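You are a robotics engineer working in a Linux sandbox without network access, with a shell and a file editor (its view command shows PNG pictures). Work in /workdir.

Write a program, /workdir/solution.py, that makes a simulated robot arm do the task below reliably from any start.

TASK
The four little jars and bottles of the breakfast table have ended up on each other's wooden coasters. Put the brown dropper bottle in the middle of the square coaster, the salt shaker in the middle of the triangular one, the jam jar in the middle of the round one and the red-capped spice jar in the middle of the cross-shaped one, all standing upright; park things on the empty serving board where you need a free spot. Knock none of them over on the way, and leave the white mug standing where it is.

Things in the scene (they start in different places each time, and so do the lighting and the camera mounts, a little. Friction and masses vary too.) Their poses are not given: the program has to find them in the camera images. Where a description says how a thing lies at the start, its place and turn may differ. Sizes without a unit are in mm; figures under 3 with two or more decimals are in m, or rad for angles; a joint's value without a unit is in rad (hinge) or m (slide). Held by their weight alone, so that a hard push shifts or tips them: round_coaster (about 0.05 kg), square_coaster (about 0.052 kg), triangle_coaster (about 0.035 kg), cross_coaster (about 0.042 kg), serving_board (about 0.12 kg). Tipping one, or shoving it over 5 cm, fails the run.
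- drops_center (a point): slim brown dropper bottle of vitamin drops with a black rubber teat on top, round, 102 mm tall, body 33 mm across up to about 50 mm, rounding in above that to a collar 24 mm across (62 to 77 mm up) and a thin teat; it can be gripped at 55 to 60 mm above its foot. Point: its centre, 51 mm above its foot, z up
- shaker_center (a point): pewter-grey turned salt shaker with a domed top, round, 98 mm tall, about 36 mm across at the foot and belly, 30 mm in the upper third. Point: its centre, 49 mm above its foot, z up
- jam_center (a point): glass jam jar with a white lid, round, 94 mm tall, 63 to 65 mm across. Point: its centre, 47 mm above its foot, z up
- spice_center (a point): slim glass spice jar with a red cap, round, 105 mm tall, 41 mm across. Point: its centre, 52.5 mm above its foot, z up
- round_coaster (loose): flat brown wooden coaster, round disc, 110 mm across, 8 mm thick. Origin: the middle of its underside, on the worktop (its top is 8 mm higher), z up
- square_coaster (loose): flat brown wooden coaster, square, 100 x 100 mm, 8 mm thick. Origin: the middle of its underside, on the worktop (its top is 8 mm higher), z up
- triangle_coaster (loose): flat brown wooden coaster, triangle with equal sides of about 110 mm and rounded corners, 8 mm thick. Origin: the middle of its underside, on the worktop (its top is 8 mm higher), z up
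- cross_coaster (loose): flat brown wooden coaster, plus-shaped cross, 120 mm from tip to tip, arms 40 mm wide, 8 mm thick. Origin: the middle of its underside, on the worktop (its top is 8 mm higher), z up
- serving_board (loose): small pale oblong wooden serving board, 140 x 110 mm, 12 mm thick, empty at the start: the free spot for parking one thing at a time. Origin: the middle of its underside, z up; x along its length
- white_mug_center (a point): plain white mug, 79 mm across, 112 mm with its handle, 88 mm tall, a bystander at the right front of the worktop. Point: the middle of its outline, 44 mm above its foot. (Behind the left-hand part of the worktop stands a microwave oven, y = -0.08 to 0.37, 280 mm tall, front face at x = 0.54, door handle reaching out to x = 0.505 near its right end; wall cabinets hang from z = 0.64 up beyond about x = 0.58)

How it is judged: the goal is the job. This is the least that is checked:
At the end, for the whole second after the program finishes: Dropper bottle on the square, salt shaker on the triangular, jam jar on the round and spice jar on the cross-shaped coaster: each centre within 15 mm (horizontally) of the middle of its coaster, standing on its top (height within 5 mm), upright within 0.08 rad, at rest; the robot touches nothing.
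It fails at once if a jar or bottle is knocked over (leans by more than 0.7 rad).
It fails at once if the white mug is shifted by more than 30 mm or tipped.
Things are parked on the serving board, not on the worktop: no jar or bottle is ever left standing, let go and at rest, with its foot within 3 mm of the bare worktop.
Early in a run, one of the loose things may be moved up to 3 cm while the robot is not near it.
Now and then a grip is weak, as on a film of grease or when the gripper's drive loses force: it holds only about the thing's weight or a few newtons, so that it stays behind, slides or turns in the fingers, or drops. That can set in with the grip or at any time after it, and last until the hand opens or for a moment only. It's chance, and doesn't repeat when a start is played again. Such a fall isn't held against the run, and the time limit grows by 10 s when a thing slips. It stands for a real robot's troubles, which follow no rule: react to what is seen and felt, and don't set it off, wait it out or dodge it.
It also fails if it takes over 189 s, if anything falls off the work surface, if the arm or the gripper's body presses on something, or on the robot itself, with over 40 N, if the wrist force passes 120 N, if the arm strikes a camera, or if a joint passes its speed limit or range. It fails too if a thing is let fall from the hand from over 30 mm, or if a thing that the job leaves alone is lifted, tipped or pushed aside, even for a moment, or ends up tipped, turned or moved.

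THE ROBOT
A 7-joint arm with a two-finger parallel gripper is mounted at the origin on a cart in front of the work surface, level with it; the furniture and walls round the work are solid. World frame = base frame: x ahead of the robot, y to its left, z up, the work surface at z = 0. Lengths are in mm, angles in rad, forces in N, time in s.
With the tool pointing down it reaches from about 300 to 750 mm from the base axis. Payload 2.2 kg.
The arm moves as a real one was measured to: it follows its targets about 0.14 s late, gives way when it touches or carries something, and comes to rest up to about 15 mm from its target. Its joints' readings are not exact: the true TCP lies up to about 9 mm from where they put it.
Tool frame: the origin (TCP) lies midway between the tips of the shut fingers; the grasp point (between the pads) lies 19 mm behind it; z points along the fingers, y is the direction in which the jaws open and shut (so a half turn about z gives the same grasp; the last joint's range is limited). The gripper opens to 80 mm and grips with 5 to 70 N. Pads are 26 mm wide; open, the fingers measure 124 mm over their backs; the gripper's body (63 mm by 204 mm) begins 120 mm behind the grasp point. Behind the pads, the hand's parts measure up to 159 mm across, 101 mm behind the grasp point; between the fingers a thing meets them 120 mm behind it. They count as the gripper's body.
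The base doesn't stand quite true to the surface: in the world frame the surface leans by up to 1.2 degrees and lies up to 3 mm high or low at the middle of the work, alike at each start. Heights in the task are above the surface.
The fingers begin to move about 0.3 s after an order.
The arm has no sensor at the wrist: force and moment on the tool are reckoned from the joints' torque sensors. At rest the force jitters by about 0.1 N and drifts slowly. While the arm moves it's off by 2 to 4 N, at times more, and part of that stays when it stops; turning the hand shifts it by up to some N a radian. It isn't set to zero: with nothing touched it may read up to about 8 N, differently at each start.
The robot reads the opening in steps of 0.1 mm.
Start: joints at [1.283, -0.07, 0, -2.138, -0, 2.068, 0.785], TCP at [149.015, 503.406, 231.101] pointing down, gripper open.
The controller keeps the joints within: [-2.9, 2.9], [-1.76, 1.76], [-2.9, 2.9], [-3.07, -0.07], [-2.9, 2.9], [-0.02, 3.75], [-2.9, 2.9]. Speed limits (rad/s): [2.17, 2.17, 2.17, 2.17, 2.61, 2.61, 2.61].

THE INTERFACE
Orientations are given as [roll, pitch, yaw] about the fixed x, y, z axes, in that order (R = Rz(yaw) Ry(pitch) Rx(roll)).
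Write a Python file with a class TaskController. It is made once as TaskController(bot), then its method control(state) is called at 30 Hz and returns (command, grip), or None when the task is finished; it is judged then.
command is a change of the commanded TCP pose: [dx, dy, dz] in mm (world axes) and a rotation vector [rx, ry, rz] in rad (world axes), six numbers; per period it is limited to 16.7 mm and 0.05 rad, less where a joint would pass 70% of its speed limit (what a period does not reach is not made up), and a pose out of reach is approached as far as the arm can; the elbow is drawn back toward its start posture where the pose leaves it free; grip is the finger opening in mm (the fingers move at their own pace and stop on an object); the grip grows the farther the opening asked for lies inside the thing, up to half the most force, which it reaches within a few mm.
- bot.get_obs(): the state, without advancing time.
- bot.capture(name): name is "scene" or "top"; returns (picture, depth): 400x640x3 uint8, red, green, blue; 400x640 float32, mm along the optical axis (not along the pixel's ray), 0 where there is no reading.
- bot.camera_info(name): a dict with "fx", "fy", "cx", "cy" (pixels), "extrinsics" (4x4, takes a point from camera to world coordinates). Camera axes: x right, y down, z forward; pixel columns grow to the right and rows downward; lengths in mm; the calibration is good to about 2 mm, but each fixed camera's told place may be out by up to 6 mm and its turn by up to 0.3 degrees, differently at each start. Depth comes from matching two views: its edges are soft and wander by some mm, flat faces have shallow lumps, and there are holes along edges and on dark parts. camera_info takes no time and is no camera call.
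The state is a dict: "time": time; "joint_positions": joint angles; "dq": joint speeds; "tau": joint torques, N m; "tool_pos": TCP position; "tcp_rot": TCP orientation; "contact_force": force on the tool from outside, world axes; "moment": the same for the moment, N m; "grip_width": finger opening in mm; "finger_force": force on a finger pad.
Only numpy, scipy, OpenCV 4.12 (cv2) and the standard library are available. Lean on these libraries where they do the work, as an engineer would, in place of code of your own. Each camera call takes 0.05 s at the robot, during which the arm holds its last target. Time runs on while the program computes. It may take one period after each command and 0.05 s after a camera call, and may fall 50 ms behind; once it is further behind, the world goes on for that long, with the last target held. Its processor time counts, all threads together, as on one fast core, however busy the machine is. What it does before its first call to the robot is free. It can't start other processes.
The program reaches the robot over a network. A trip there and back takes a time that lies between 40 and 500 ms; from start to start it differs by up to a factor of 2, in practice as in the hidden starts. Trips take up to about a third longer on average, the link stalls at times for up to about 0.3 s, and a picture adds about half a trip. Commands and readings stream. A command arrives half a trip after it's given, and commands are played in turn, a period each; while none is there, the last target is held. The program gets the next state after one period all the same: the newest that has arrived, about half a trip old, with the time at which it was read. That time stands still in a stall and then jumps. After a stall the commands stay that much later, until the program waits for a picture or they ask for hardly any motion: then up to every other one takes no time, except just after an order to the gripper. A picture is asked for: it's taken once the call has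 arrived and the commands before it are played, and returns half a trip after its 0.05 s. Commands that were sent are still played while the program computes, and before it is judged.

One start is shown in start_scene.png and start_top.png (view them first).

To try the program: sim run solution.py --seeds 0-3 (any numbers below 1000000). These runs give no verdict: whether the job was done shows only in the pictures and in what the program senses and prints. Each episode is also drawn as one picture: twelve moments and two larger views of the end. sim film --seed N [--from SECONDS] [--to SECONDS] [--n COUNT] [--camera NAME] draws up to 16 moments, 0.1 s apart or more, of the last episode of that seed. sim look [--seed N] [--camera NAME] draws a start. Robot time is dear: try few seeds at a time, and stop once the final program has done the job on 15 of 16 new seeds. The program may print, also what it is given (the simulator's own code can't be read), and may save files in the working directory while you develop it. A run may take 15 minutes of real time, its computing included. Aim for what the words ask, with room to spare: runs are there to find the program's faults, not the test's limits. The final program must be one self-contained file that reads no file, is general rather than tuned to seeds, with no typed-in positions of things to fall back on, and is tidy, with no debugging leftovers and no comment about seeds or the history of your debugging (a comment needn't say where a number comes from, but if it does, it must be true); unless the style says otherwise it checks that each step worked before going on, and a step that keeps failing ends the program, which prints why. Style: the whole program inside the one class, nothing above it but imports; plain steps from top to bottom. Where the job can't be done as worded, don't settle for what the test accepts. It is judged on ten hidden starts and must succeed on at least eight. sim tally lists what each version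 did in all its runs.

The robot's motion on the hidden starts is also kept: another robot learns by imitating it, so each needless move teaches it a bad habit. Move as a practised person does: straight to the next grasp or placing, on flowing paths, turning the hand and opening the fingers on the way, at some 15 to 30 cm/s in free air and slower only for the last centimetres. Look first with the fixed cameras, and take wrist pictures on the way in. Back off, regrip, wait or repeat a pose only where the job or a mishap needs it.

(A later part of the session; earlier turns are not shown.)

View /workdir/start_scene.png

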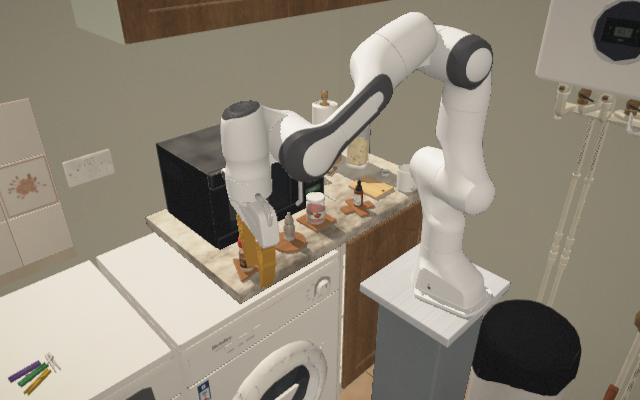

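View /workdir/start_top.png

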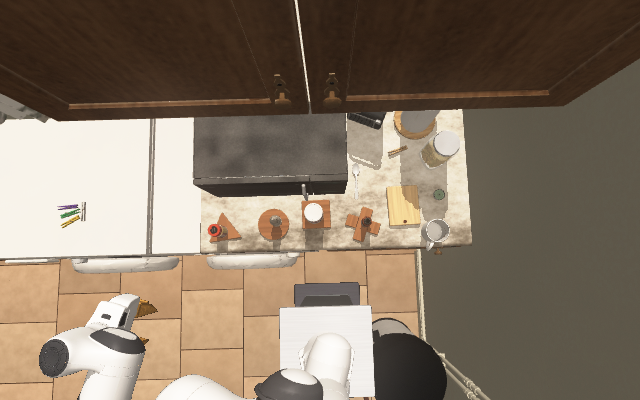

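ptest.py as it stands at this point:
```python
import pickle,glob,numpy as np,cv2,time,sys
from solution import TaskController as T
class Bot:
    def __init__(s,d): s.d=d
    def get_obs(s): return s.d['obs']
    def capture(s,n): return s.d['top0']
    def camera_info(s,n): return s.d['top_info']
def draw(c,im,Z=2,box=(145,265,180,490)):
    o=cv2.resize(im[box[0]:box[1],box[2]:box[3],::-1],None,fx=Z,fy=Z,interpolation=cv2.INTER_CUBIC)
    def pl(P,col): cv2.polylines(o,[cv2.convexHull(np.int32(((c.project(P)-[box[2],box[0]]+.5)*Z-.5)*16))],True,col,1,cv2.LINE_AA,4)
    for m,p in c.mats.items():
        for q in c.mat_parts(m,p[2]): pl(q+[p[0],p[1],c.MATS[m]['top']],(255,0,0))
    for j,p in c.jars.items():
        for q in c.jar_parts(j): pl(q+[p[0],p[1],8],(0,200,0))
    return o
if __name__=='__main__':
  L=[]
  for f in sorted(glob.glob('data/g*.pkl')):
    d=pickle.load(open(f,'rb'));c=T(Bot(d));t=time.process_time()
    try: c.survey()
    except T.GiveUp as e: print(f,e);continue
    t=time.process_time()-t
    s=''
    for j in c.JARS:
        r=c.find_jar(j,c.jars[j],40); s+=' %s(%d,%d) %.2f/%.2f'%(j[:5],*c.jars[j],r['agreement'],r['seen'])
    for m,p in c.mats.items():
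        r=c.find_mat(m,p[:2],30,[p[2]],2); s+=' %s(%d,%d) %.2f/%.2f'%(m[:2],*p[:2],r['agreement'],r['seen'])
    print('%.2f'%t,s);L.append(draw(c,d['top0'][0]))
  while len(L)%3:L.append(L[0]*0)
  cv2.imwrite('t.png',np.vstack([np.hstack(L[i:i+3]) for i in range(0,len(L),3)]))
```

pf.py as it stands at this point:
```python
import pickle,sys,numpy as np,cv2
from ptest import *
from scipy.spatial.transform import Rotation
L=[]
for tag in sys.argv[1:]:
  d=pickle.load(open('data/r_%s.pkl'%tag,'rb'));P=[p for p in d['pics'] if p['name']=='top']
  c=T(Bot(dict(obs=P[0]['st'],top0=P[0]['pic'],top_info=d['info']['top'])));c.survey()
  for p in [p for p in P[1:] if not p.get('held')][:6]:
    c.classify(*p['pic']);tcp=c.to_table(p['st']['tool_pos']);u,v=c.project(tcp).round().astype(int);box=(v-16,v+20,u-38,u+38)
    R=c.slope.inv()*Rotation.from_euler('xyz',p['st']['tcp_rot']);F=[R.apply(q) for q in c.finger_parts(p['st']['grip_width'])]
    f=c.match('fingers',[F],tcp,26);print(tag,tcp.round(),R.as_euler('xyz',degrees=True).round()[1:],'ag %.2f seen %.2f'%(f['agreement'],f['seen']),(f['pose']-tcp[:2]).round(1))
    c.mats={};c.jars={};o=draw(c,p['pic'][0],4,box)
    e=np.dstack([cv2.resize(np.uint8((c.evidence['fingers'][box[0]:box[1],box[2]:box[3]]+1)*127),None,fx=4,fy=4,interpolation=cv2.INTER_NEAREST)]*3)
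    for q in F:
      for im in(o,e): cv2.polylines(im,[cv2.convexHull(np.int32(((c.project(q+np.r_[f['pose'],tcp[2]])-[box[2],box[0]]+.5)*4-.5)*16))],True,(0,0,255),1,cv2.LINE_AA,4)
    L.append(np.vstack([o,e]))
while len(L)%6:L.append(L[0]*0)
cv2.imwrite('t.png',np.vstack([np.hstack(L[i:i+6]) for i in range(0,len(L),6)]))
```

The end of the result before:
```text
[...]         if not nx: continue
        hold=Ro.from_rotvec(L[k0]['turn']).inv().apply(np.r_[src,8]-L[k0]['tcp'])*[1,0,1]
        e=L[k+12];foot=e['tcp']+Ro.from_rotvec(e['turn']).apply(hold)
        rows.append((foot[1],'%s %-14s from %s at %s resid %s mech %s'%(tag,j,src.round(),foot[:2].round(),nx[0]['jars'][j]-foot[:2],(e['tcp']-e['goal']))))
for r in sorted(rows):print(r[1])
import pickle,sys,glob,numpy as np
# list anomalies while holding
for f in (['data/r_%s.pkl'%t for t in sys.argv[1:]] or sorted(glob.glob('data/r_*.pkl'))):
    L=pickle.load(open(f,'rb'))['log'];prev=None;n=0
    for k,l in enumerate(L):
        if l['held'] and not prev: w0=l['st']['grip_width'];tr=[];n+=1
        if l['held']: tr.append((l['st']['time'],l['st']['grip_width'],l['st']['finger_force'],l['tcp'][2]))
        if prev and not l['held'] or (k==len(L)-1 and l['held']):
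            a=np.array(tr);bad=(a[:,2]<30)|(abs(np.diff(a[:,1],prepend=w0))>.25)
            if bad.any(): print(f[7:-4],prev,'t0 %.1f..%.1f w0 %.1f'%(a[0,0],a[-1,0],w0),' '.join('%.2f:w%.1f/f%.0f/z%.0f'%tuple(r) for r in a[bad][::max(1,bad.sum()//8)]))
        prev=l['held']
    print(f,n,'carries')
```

```bash
cd /workdir && cat > pn.py <<'E'
import pickle,sys,numpy as np,cv2
from ptest import *
from scipy.spatial.transform import Rotation
np.set_printoptions(precision=1,suppress=True)
for tag in sys.argv[1:]:
  d=pickle.load(open('data/r_%s.pkl'%tag,'rb'));P=[p for p in d['pics'] if p['name']=='top']
  c=T(Bot(dict(obs=P[0]['st'],top0=P[0]['pic'],top_info=d['info']['top'])));c.survey();print(tag,c.camera[:3,3])
  for p in [p for p in P[1:] if not p.get('held') and 'jars' in p]:
    c.classify(*p['pic']);tcp=c.to_table(p['st']['tool_pos'])
    if tcp[2]<100: continue
    R=c.slope.inv()*Rotation.from_euler('xyz',p['st']['tcp_rot']);F=[R.apply(q) for q in c.finger_parts(p['st']['grip_width'])]
    f=c.match(c.evidence['fingers'],[F],tcp,26);e=R.as_euler('xyz');a=np.array([np.cos(e[2]),np.sin(e[2]),0]);s=tcp-c.camera[:3,3];off=np.degrees(np.arctan2(s@a,-s[2]))
    j=min(p['jars'],key=lambda j:np.linalg.norm(p['jars'][j]-tcp[:2]));g=c.find_jar(j,p['jars'][j],20)
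    print('  ',tcp.round(),'yaw %.0f lean %.1f off %.1f net %.1f'%(np.degrees(e[2]),-np.degrees(e[1]),off,-np.degrees(e[1])-off),'ag %.2f seen %.2f'%(f['agreement'],f['seen']),(f['pose']-tcp[:2]).round(1),j[:5],'back %.0f seen %.2f'%((p['jars'][j]-tcp[:2])@a[:2],g['seen']))
E
python3 pn.py 37277 35942 37460 37491 34973 35752 37404
```

```text
37277 [ 354.6  -18.3 1371.7]
Traceback (most recent call last):
  File "/workdir/pn.py", line 13, in <module>
    j=min(p['jars'],key=lambda j:np.linalg.norm(p['jars'][j]-tcp[:2]));g=c.find_jar(j,p['jars'][j],20)
                                                                         ~~~~~~~~~~^^^^^^^^^^^^^^^^^^^
  File "/workdir/solution.py", line 503, in find_jar
    parts = self.jar_parts(jar)
  File "/workdir/solution.py", line 289, in jar_parts
    spec = self.JARS[jar]
           ~~~~~~~~~^^^^^
KeyError: 'drops'
```

```bash
cd /workdir && python3 pn.py  37491 34973 35752 37404
```

```text
37491 [ 350.2  -25.  1367.4]
   [443. 347. 132.] yaw 4 lean 19.1 off 5.6 net 13.6 ag 0.90 seen 0.39 [-8.6  2.7] salt  back 11 seen 0.54
   [439.  33. 143.] yaw 1 lean 18.1 off 4.2 net 13.9 ag 0.87 seen 0.43 [-8.9  4.7] spice back -3 seen 0.71
   [ 487. -222.  150.] yaw -14 lean 7.5 off 8.5 net -0.9 ag 0.00 seen 0.00 [-0.2 20.3] salt  back 55 seen 0.48
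   [448. 182. 136.] yaw 3 lean 18.8 off 5.0 net 13.8 ag 0.85 seen 0.39 [-9.6  4.6] dropp back -2 seen 0.73
   [ 429. -133.  125.] yaw -9 lean 17.5 off 4.3 net 13.2 ag 0.94 seen 0.40 [-8.8  6.2] jam j back -7 seen 0.62
   [ 489. -227.  154.] yaw -14 lean 7.5 off 8.7 net -1.2 ag 0.00 seen 0.00 [ 0.6 20. ] dropp back 55 seen 0.43
   [ 364. -114.  192.] yaw -10 lean 7.6 off 1.4 net 6.2 ag 0.67 seen 0.05 [-6.2  3.9] dropp back 59 seen 0.77
34973 [ 324.8  -24.7 1396.8]
   [422. 193. 140.] yaw 3 lean 18.4 off 4.9 net 13.5 ag 0.91 seen 0.37 [-4.2  1.6] spice back 6 seen 0.77
   [ 390. -185.  154.] yaw -15 lean 7.5 off 4.8 net 2.7 ag 0.00 seen 0.00 [-11.9 -12.1] dropp back 57 seen 0.73
   [411. -32. 161.] yaw -4 lean 7.5 off 4.0 net 3.5 ag 0.00 seen 0.00 [-9.   7.2] spice back 57 seen 0.74
   [ 520. -293.  145.] yaw -17 lean 7.4 off 12.0 net -4.6 ag 0.00 seen 0.00 [-11.7  13.5] salt  back 61 seen 0.02
   [401. 344. 127.] yaw 5 lean 18.8 off 4.7 net 14.1 ag 0.89 seen 0.40 [-4.8 -0.1] jam j back 2 seen 0.68
   [410. -44. 149.] yaw -2 lean 6.8 off 3.9 net 2.8 ag 0.00 seen 0.00 [ -5.4 -21.2] salt  back 55 seen 0.61
   [327. 269. 191.] yaw 4 lean 8.3 off 1.0 net 7.3 ag 0.55 seen 0.04 [-2.9  3.3] salt  back 87 seen 0.85
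35752 [ 343.3  -45.7 1394.5]
   [451.  14. 132.] yaw -0 lean 18.7 off 4.9 net 13.8 ag 0.74 seen 0.32 [-6.3  1.8] salt  back 11 seen 0.91
   [ 428. -189.  139.] yaw -15 lean 18.8 off 5.4 net 13.4 ag 0.23 seen 0.23 [-5.4  3.1] spice back 1 seen 0.54
   [ 426. -191.  138.] yaw -15 lean 18.1 off 5.3 net 12.8 ag 0.29 seen 0.20 [-4.7  2.9] spice back 3 seen 0.52
   [474. 332. 135.] yaw 4 lean 19.2 off 7.1 net 12.1 ag 0.32 seen 0.18 [-11.6   3.6] salt  back 3 seen 0.31
   [ 519. -211.  145.] yaw -12 lean 7.4 off 9.4 net -2.0 ag 0.00 seen 0.00 [-21.4  22.3] dropp back 59 seen 0.00
   [432. 195. 125.] yaw 3 lean 17.7 off 4.6 net 13.1 ag 0.50 seen 0.25 [-8.7  2.3] jam j back -3 seen 0.62
   [475. 335. 139.] yaw 4 lean 19.3 off 7.2 net 12.1 ag 0.35 seen 0.18 [-9.9  2. ] dropp back 2 seen 0.26
   [351. 145. 191.] yaw 2 lean 7.8 off 0.7 net 7.1 ag 0.00 seen 0.00 [-19.3  -8.9] dropp back 80 seen 0.78
37404 [ 362.2  -12.2 1365.6]
   [433. 341. 137.] yaw 4 lean 18.5 off 4.5 net 13.9 ag 0.93 seen 0.41 [-5.5  1.6] dropp back 8 seen 0.44
   [460. -37. 130.] yaw -3 lean 18.6 off 4.6 net 14.0 ag 0.94 seen 0.46 [-1.7  3.9] jam j back -0 seen 0.62
   [429. 183. 138.] yaw 1 lean 16.8 off 3.3 net 13.5 ag 0.95 seen 0.40 [-4.1  2. ] dropp back 1 seen 0.71
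   [ 407. -162.  142.] yaw -14 lean 17.9 off 3.7 net 14.2 ag 0.94 seen 0.42 [-0.3  4.5] spice back 3 seen 0.86
   [ 474. -238.  146.] yaw -15 lean 7.5 off 7.8 net -0.3 ag 0.00 seen 0.00 [ -7.  -19.7] salt  back 63 seen 0.80
   [430. 171. 141.] yaw 3 lean 17.9 off 3.6 net 14.4 ag 0.93 seen 0.45 [-4.1  1.5] spice back 2 seen 0.87
   [425. 174. 141.] yaw 3 lean 16.8 off 3.4 net 13.4 ag 0.93 seen 0.39 [-3.4  1.7] spice back 8 seen 0.87
   [ 432. -210.  191.] yaw -15 lean 7.5 off 5.8 net 1.7 ag -0.00 seen 0.00 [ 4.7 17.9] salt  back -33 seen 0.04
```

```bash
cd /workdir && sed -i "s/c.match('fingers',/c.match(c.evidence['fingers'],/" pf.py && python3 pf.py 35752 37404
```

View /workdir/t.png

```text
35752 [451.  14. 132.] [-19.  -0.] ag 0.74 seen 0.32 [-6.3  1.8]
35752 [ 428. -189.  139.] [-19. -15.] ag 0.23 seen 0.23 [-5.4  3.1]
35752 [ 426. -191.  138.] [-18. -15.] ag 0.29 seen 0.20 [-4.7  2.9]
35752 [474. 332. 135.] [-19.   4.] ag 0.32 seen 0.18 [-11.6   3.6]
35752 [ 519. -211.  145.] [ -7. -12.] ag 0.00 seen 0.00 [-21.4  22.3]
35752 [432. 195. 125.] [-18.   3.] ag 0.50 seen 0.25 [-8.7  2.3]
37404 [433. 341. 137.] [-18.   4.] ag 0.93 seen 0.41 [-5.5  1.6]
37404 [460. -37. 130.] [-19.  -3.] ag 0.94 seen 0.46 [-1.7  3.9]
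37404 [429. 183. 138.] [-17.   1.] ag 0.95 seen 0.40 [-4.1  2. ]
37404 [ 407. -162.  142.] [-18. -14.] ag 0.94 seen 0.42 [-0.3  4.5]
37404 [ 474. -238.  146.] [ -7. -15.] ag 0.00 seen 0.00 [ -7.  -19.7]
37404 [430. 171. 141.] [-18.   3.] ag 0.93 seen 0.45 [-4.1  1.5]
```

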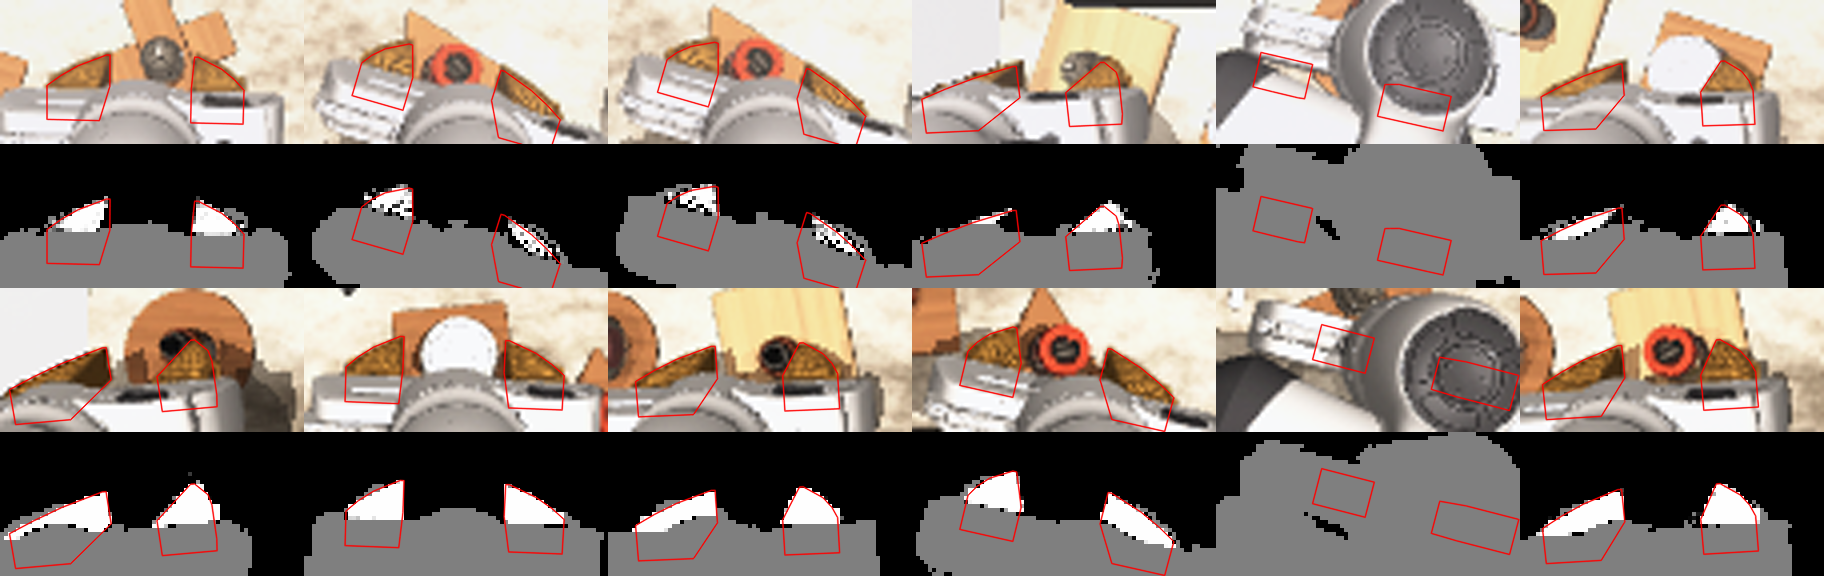

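```bash
cd /workdir && cat > pc.py <<'E'
import pickle,sys,numpy as np,cv2
from ptest import *
from scipy.spatial.transform import Rotation
np.set_printoptions(precision=2,suppress=True)
def hsv(c,picture):
    corners = c.project(np.array([[*c.WORK_LOW, 0], [*c.WORK_HIGH, 0]])).astype(int)
    (left, top), (right, bottom) = corners.min(axis=0) - 30, corners.max(axis=0) + 30
    w = np.s_[max(top, 0):bottom, max(left, 0):right]
    black=np.percentile(picture[w][::2,::2].reshape(-1,3).astype('f'),.7,axis=0).astype('f')
    return cv2.cvtColor(np.clip((picture.astype('f')-black)/(255-black),0,1),cv2.COLOR_RGB2HSV)
for tag in sys.argv[1:]:
  d=pickle.load(open('data/r_%s.pkl'%tag,'rb'));P=[p for p in d['pics'] if p['name']=='top']
  c=T(Bot(dict(obs=P[0]['st'],top0=P[0]['pic'],top_info=d['info']['top'])));c.survey();FF=[];CC=[]
  for p in [p for p in P[1:] if not p.get('held') and 'jars' in p]:
    c.classify(*p['pic']);tcp=c.to_table(p['st']['tool_pos'])
    R=c.slope.inv()*Rotation.from_euler('xyz',p['st']['tcp_rot']);F=[R.apply(q) for q in c.finger_parts(p['st']['grip_width'])]
    f=c.match(c.evidence['fingers'],[F],tcp,26)
    if f['seen']<.17: continue
    H=hsv(c,p['pic'][0]);m=np.zeros((400,640),'u1')
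    for q in F: cv2.fillConvexPoly(m,cv2.convexHull(np.int32(c.project(q+np.r_[f['pose'],tcp[2]])*16)),1,shift=4)
    m=cv2.erode(m,np.ones((3,3)))
    FF.append(H[(m>0)&(H[...,1]>.4)]);CC.append(H[cv2.erode(np.uint8(c.evidence['coaster']>.5),np.ones((3,3)))>0])
  if not FF: continue
  F=np.vstack(FF);C=np.vstack(CC);pp=lambda a:np.percentile(a,[5,25,50,75,95])
  sc=lambda A:(A[:,0]-24.5)/6.5+(A[:,1]-.63)/.12
  print(tag,'F h',pp(F[:,0]),'s',pp(F[:,1]),'score',pp(sc(F)));print('      C h',pp(C[:,0]),'s',pp(C[:,1]),'score',pp(sc(C)))
E
python3 pc.py 37305 37277 35942 37460 37491 34973 35752 37404
```

```text
37305 F h [31.53 32.09 32.48 32.93 34.05] s [0.54 0.74 0.75 0.77 0.8 ] score [0.62 2.2  2.27 2.35 2.52]
      C h [22.68 23.85 24.31 24.75 25.3 ] s [0.62 0.63 0.64 0.64 0.68] score [-0.12 -0.04  0.02  0.09  0.24]
37277 F h [30.42 31.13 31.6  32.08 33.52] s [0.49 0.74 0.75 0.76 0.77] score [0.33 2.02 2.09 2.15 2.23]
      C h [21.65 22.44 22.86 23.28 30.43] s [0.58 0.66 0.67 0.67 0.69] score [-0.08 -0.01  0.05  0.12  0.48]
35942 F h [30.77 31.28 31.67 32.14 33.21] s [0.5  0.74 0.75 0.76 0.78] score [0.24 2.01 2.09 2.17 2.38]
      C h [23.62 25.04 25.57 25.98 26.72] s [0.62 0.63 0.64 0.64 0.68] score [0.1  0.19 0.24 0.29 0.38]
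37460 F h [31.81 32.26 32.66 33.02 33.81] s [0.59 0.74 0.76 0.77 0.8 ] score [0.98 2.21 2.29 2.39 2.72]
      C h [24.32 24.96 25.39 25.79 26.33] s [0.62 0.62 0.63 0.63 0.64] score [-0.01  0.07  0.13  0.19  0.27]
37491 F h [31.31 31.92 32.31 32.84 34.  ] s [0.47 0.73 0.74 0.75 0.8 ] score [0.27 2.09 2.16 2.22 2.55]
      C h [24.79 26.03 26.96 28.47 32.31] s [0.55 0.58 0.59 0.61 0.63] score [-0.05  0.05  0.13  0.23  0.58]
34973 F h [29.55 30.28 30.67 31.23 32.31] s [0.51 0.74 0.75 0.76 0.78] score [0.14 1.87 1.95 2.03 2.29]
      C h [24.17 24.86 25.29 26.01 29.24] s [0.59 0.63 0.64 0.65 0.66] score [0.09 0.17 0.23 0.28 0.36]
35752 F h [27.68 29.69 30.39 31.19 32.36] s [0.43 0.62 0.67 0.68 0.69] score [-1.09  0.69  1.19  1.45  1.64]
      C h [23.33 25.95 26.75 28.18 29.6 ] s [0.53 0.55 0.56 0.58 0.6 ] score [-0.58 -0.34 -0.14 -0.03  0.11]
37404 F h [31.3  31.91 32.27 32.73 33.49] s [0.61 0.73 0.74 0.75 0.78] score [1.19 2.07 2.14 2.22 2.43]
      C h [23.54 24.27 24.68 25.12 25.91] s [0.62 0.62 0.63 0.64 0.65] score [-0.13 -0.03  0.04  0.11  0.21]
```

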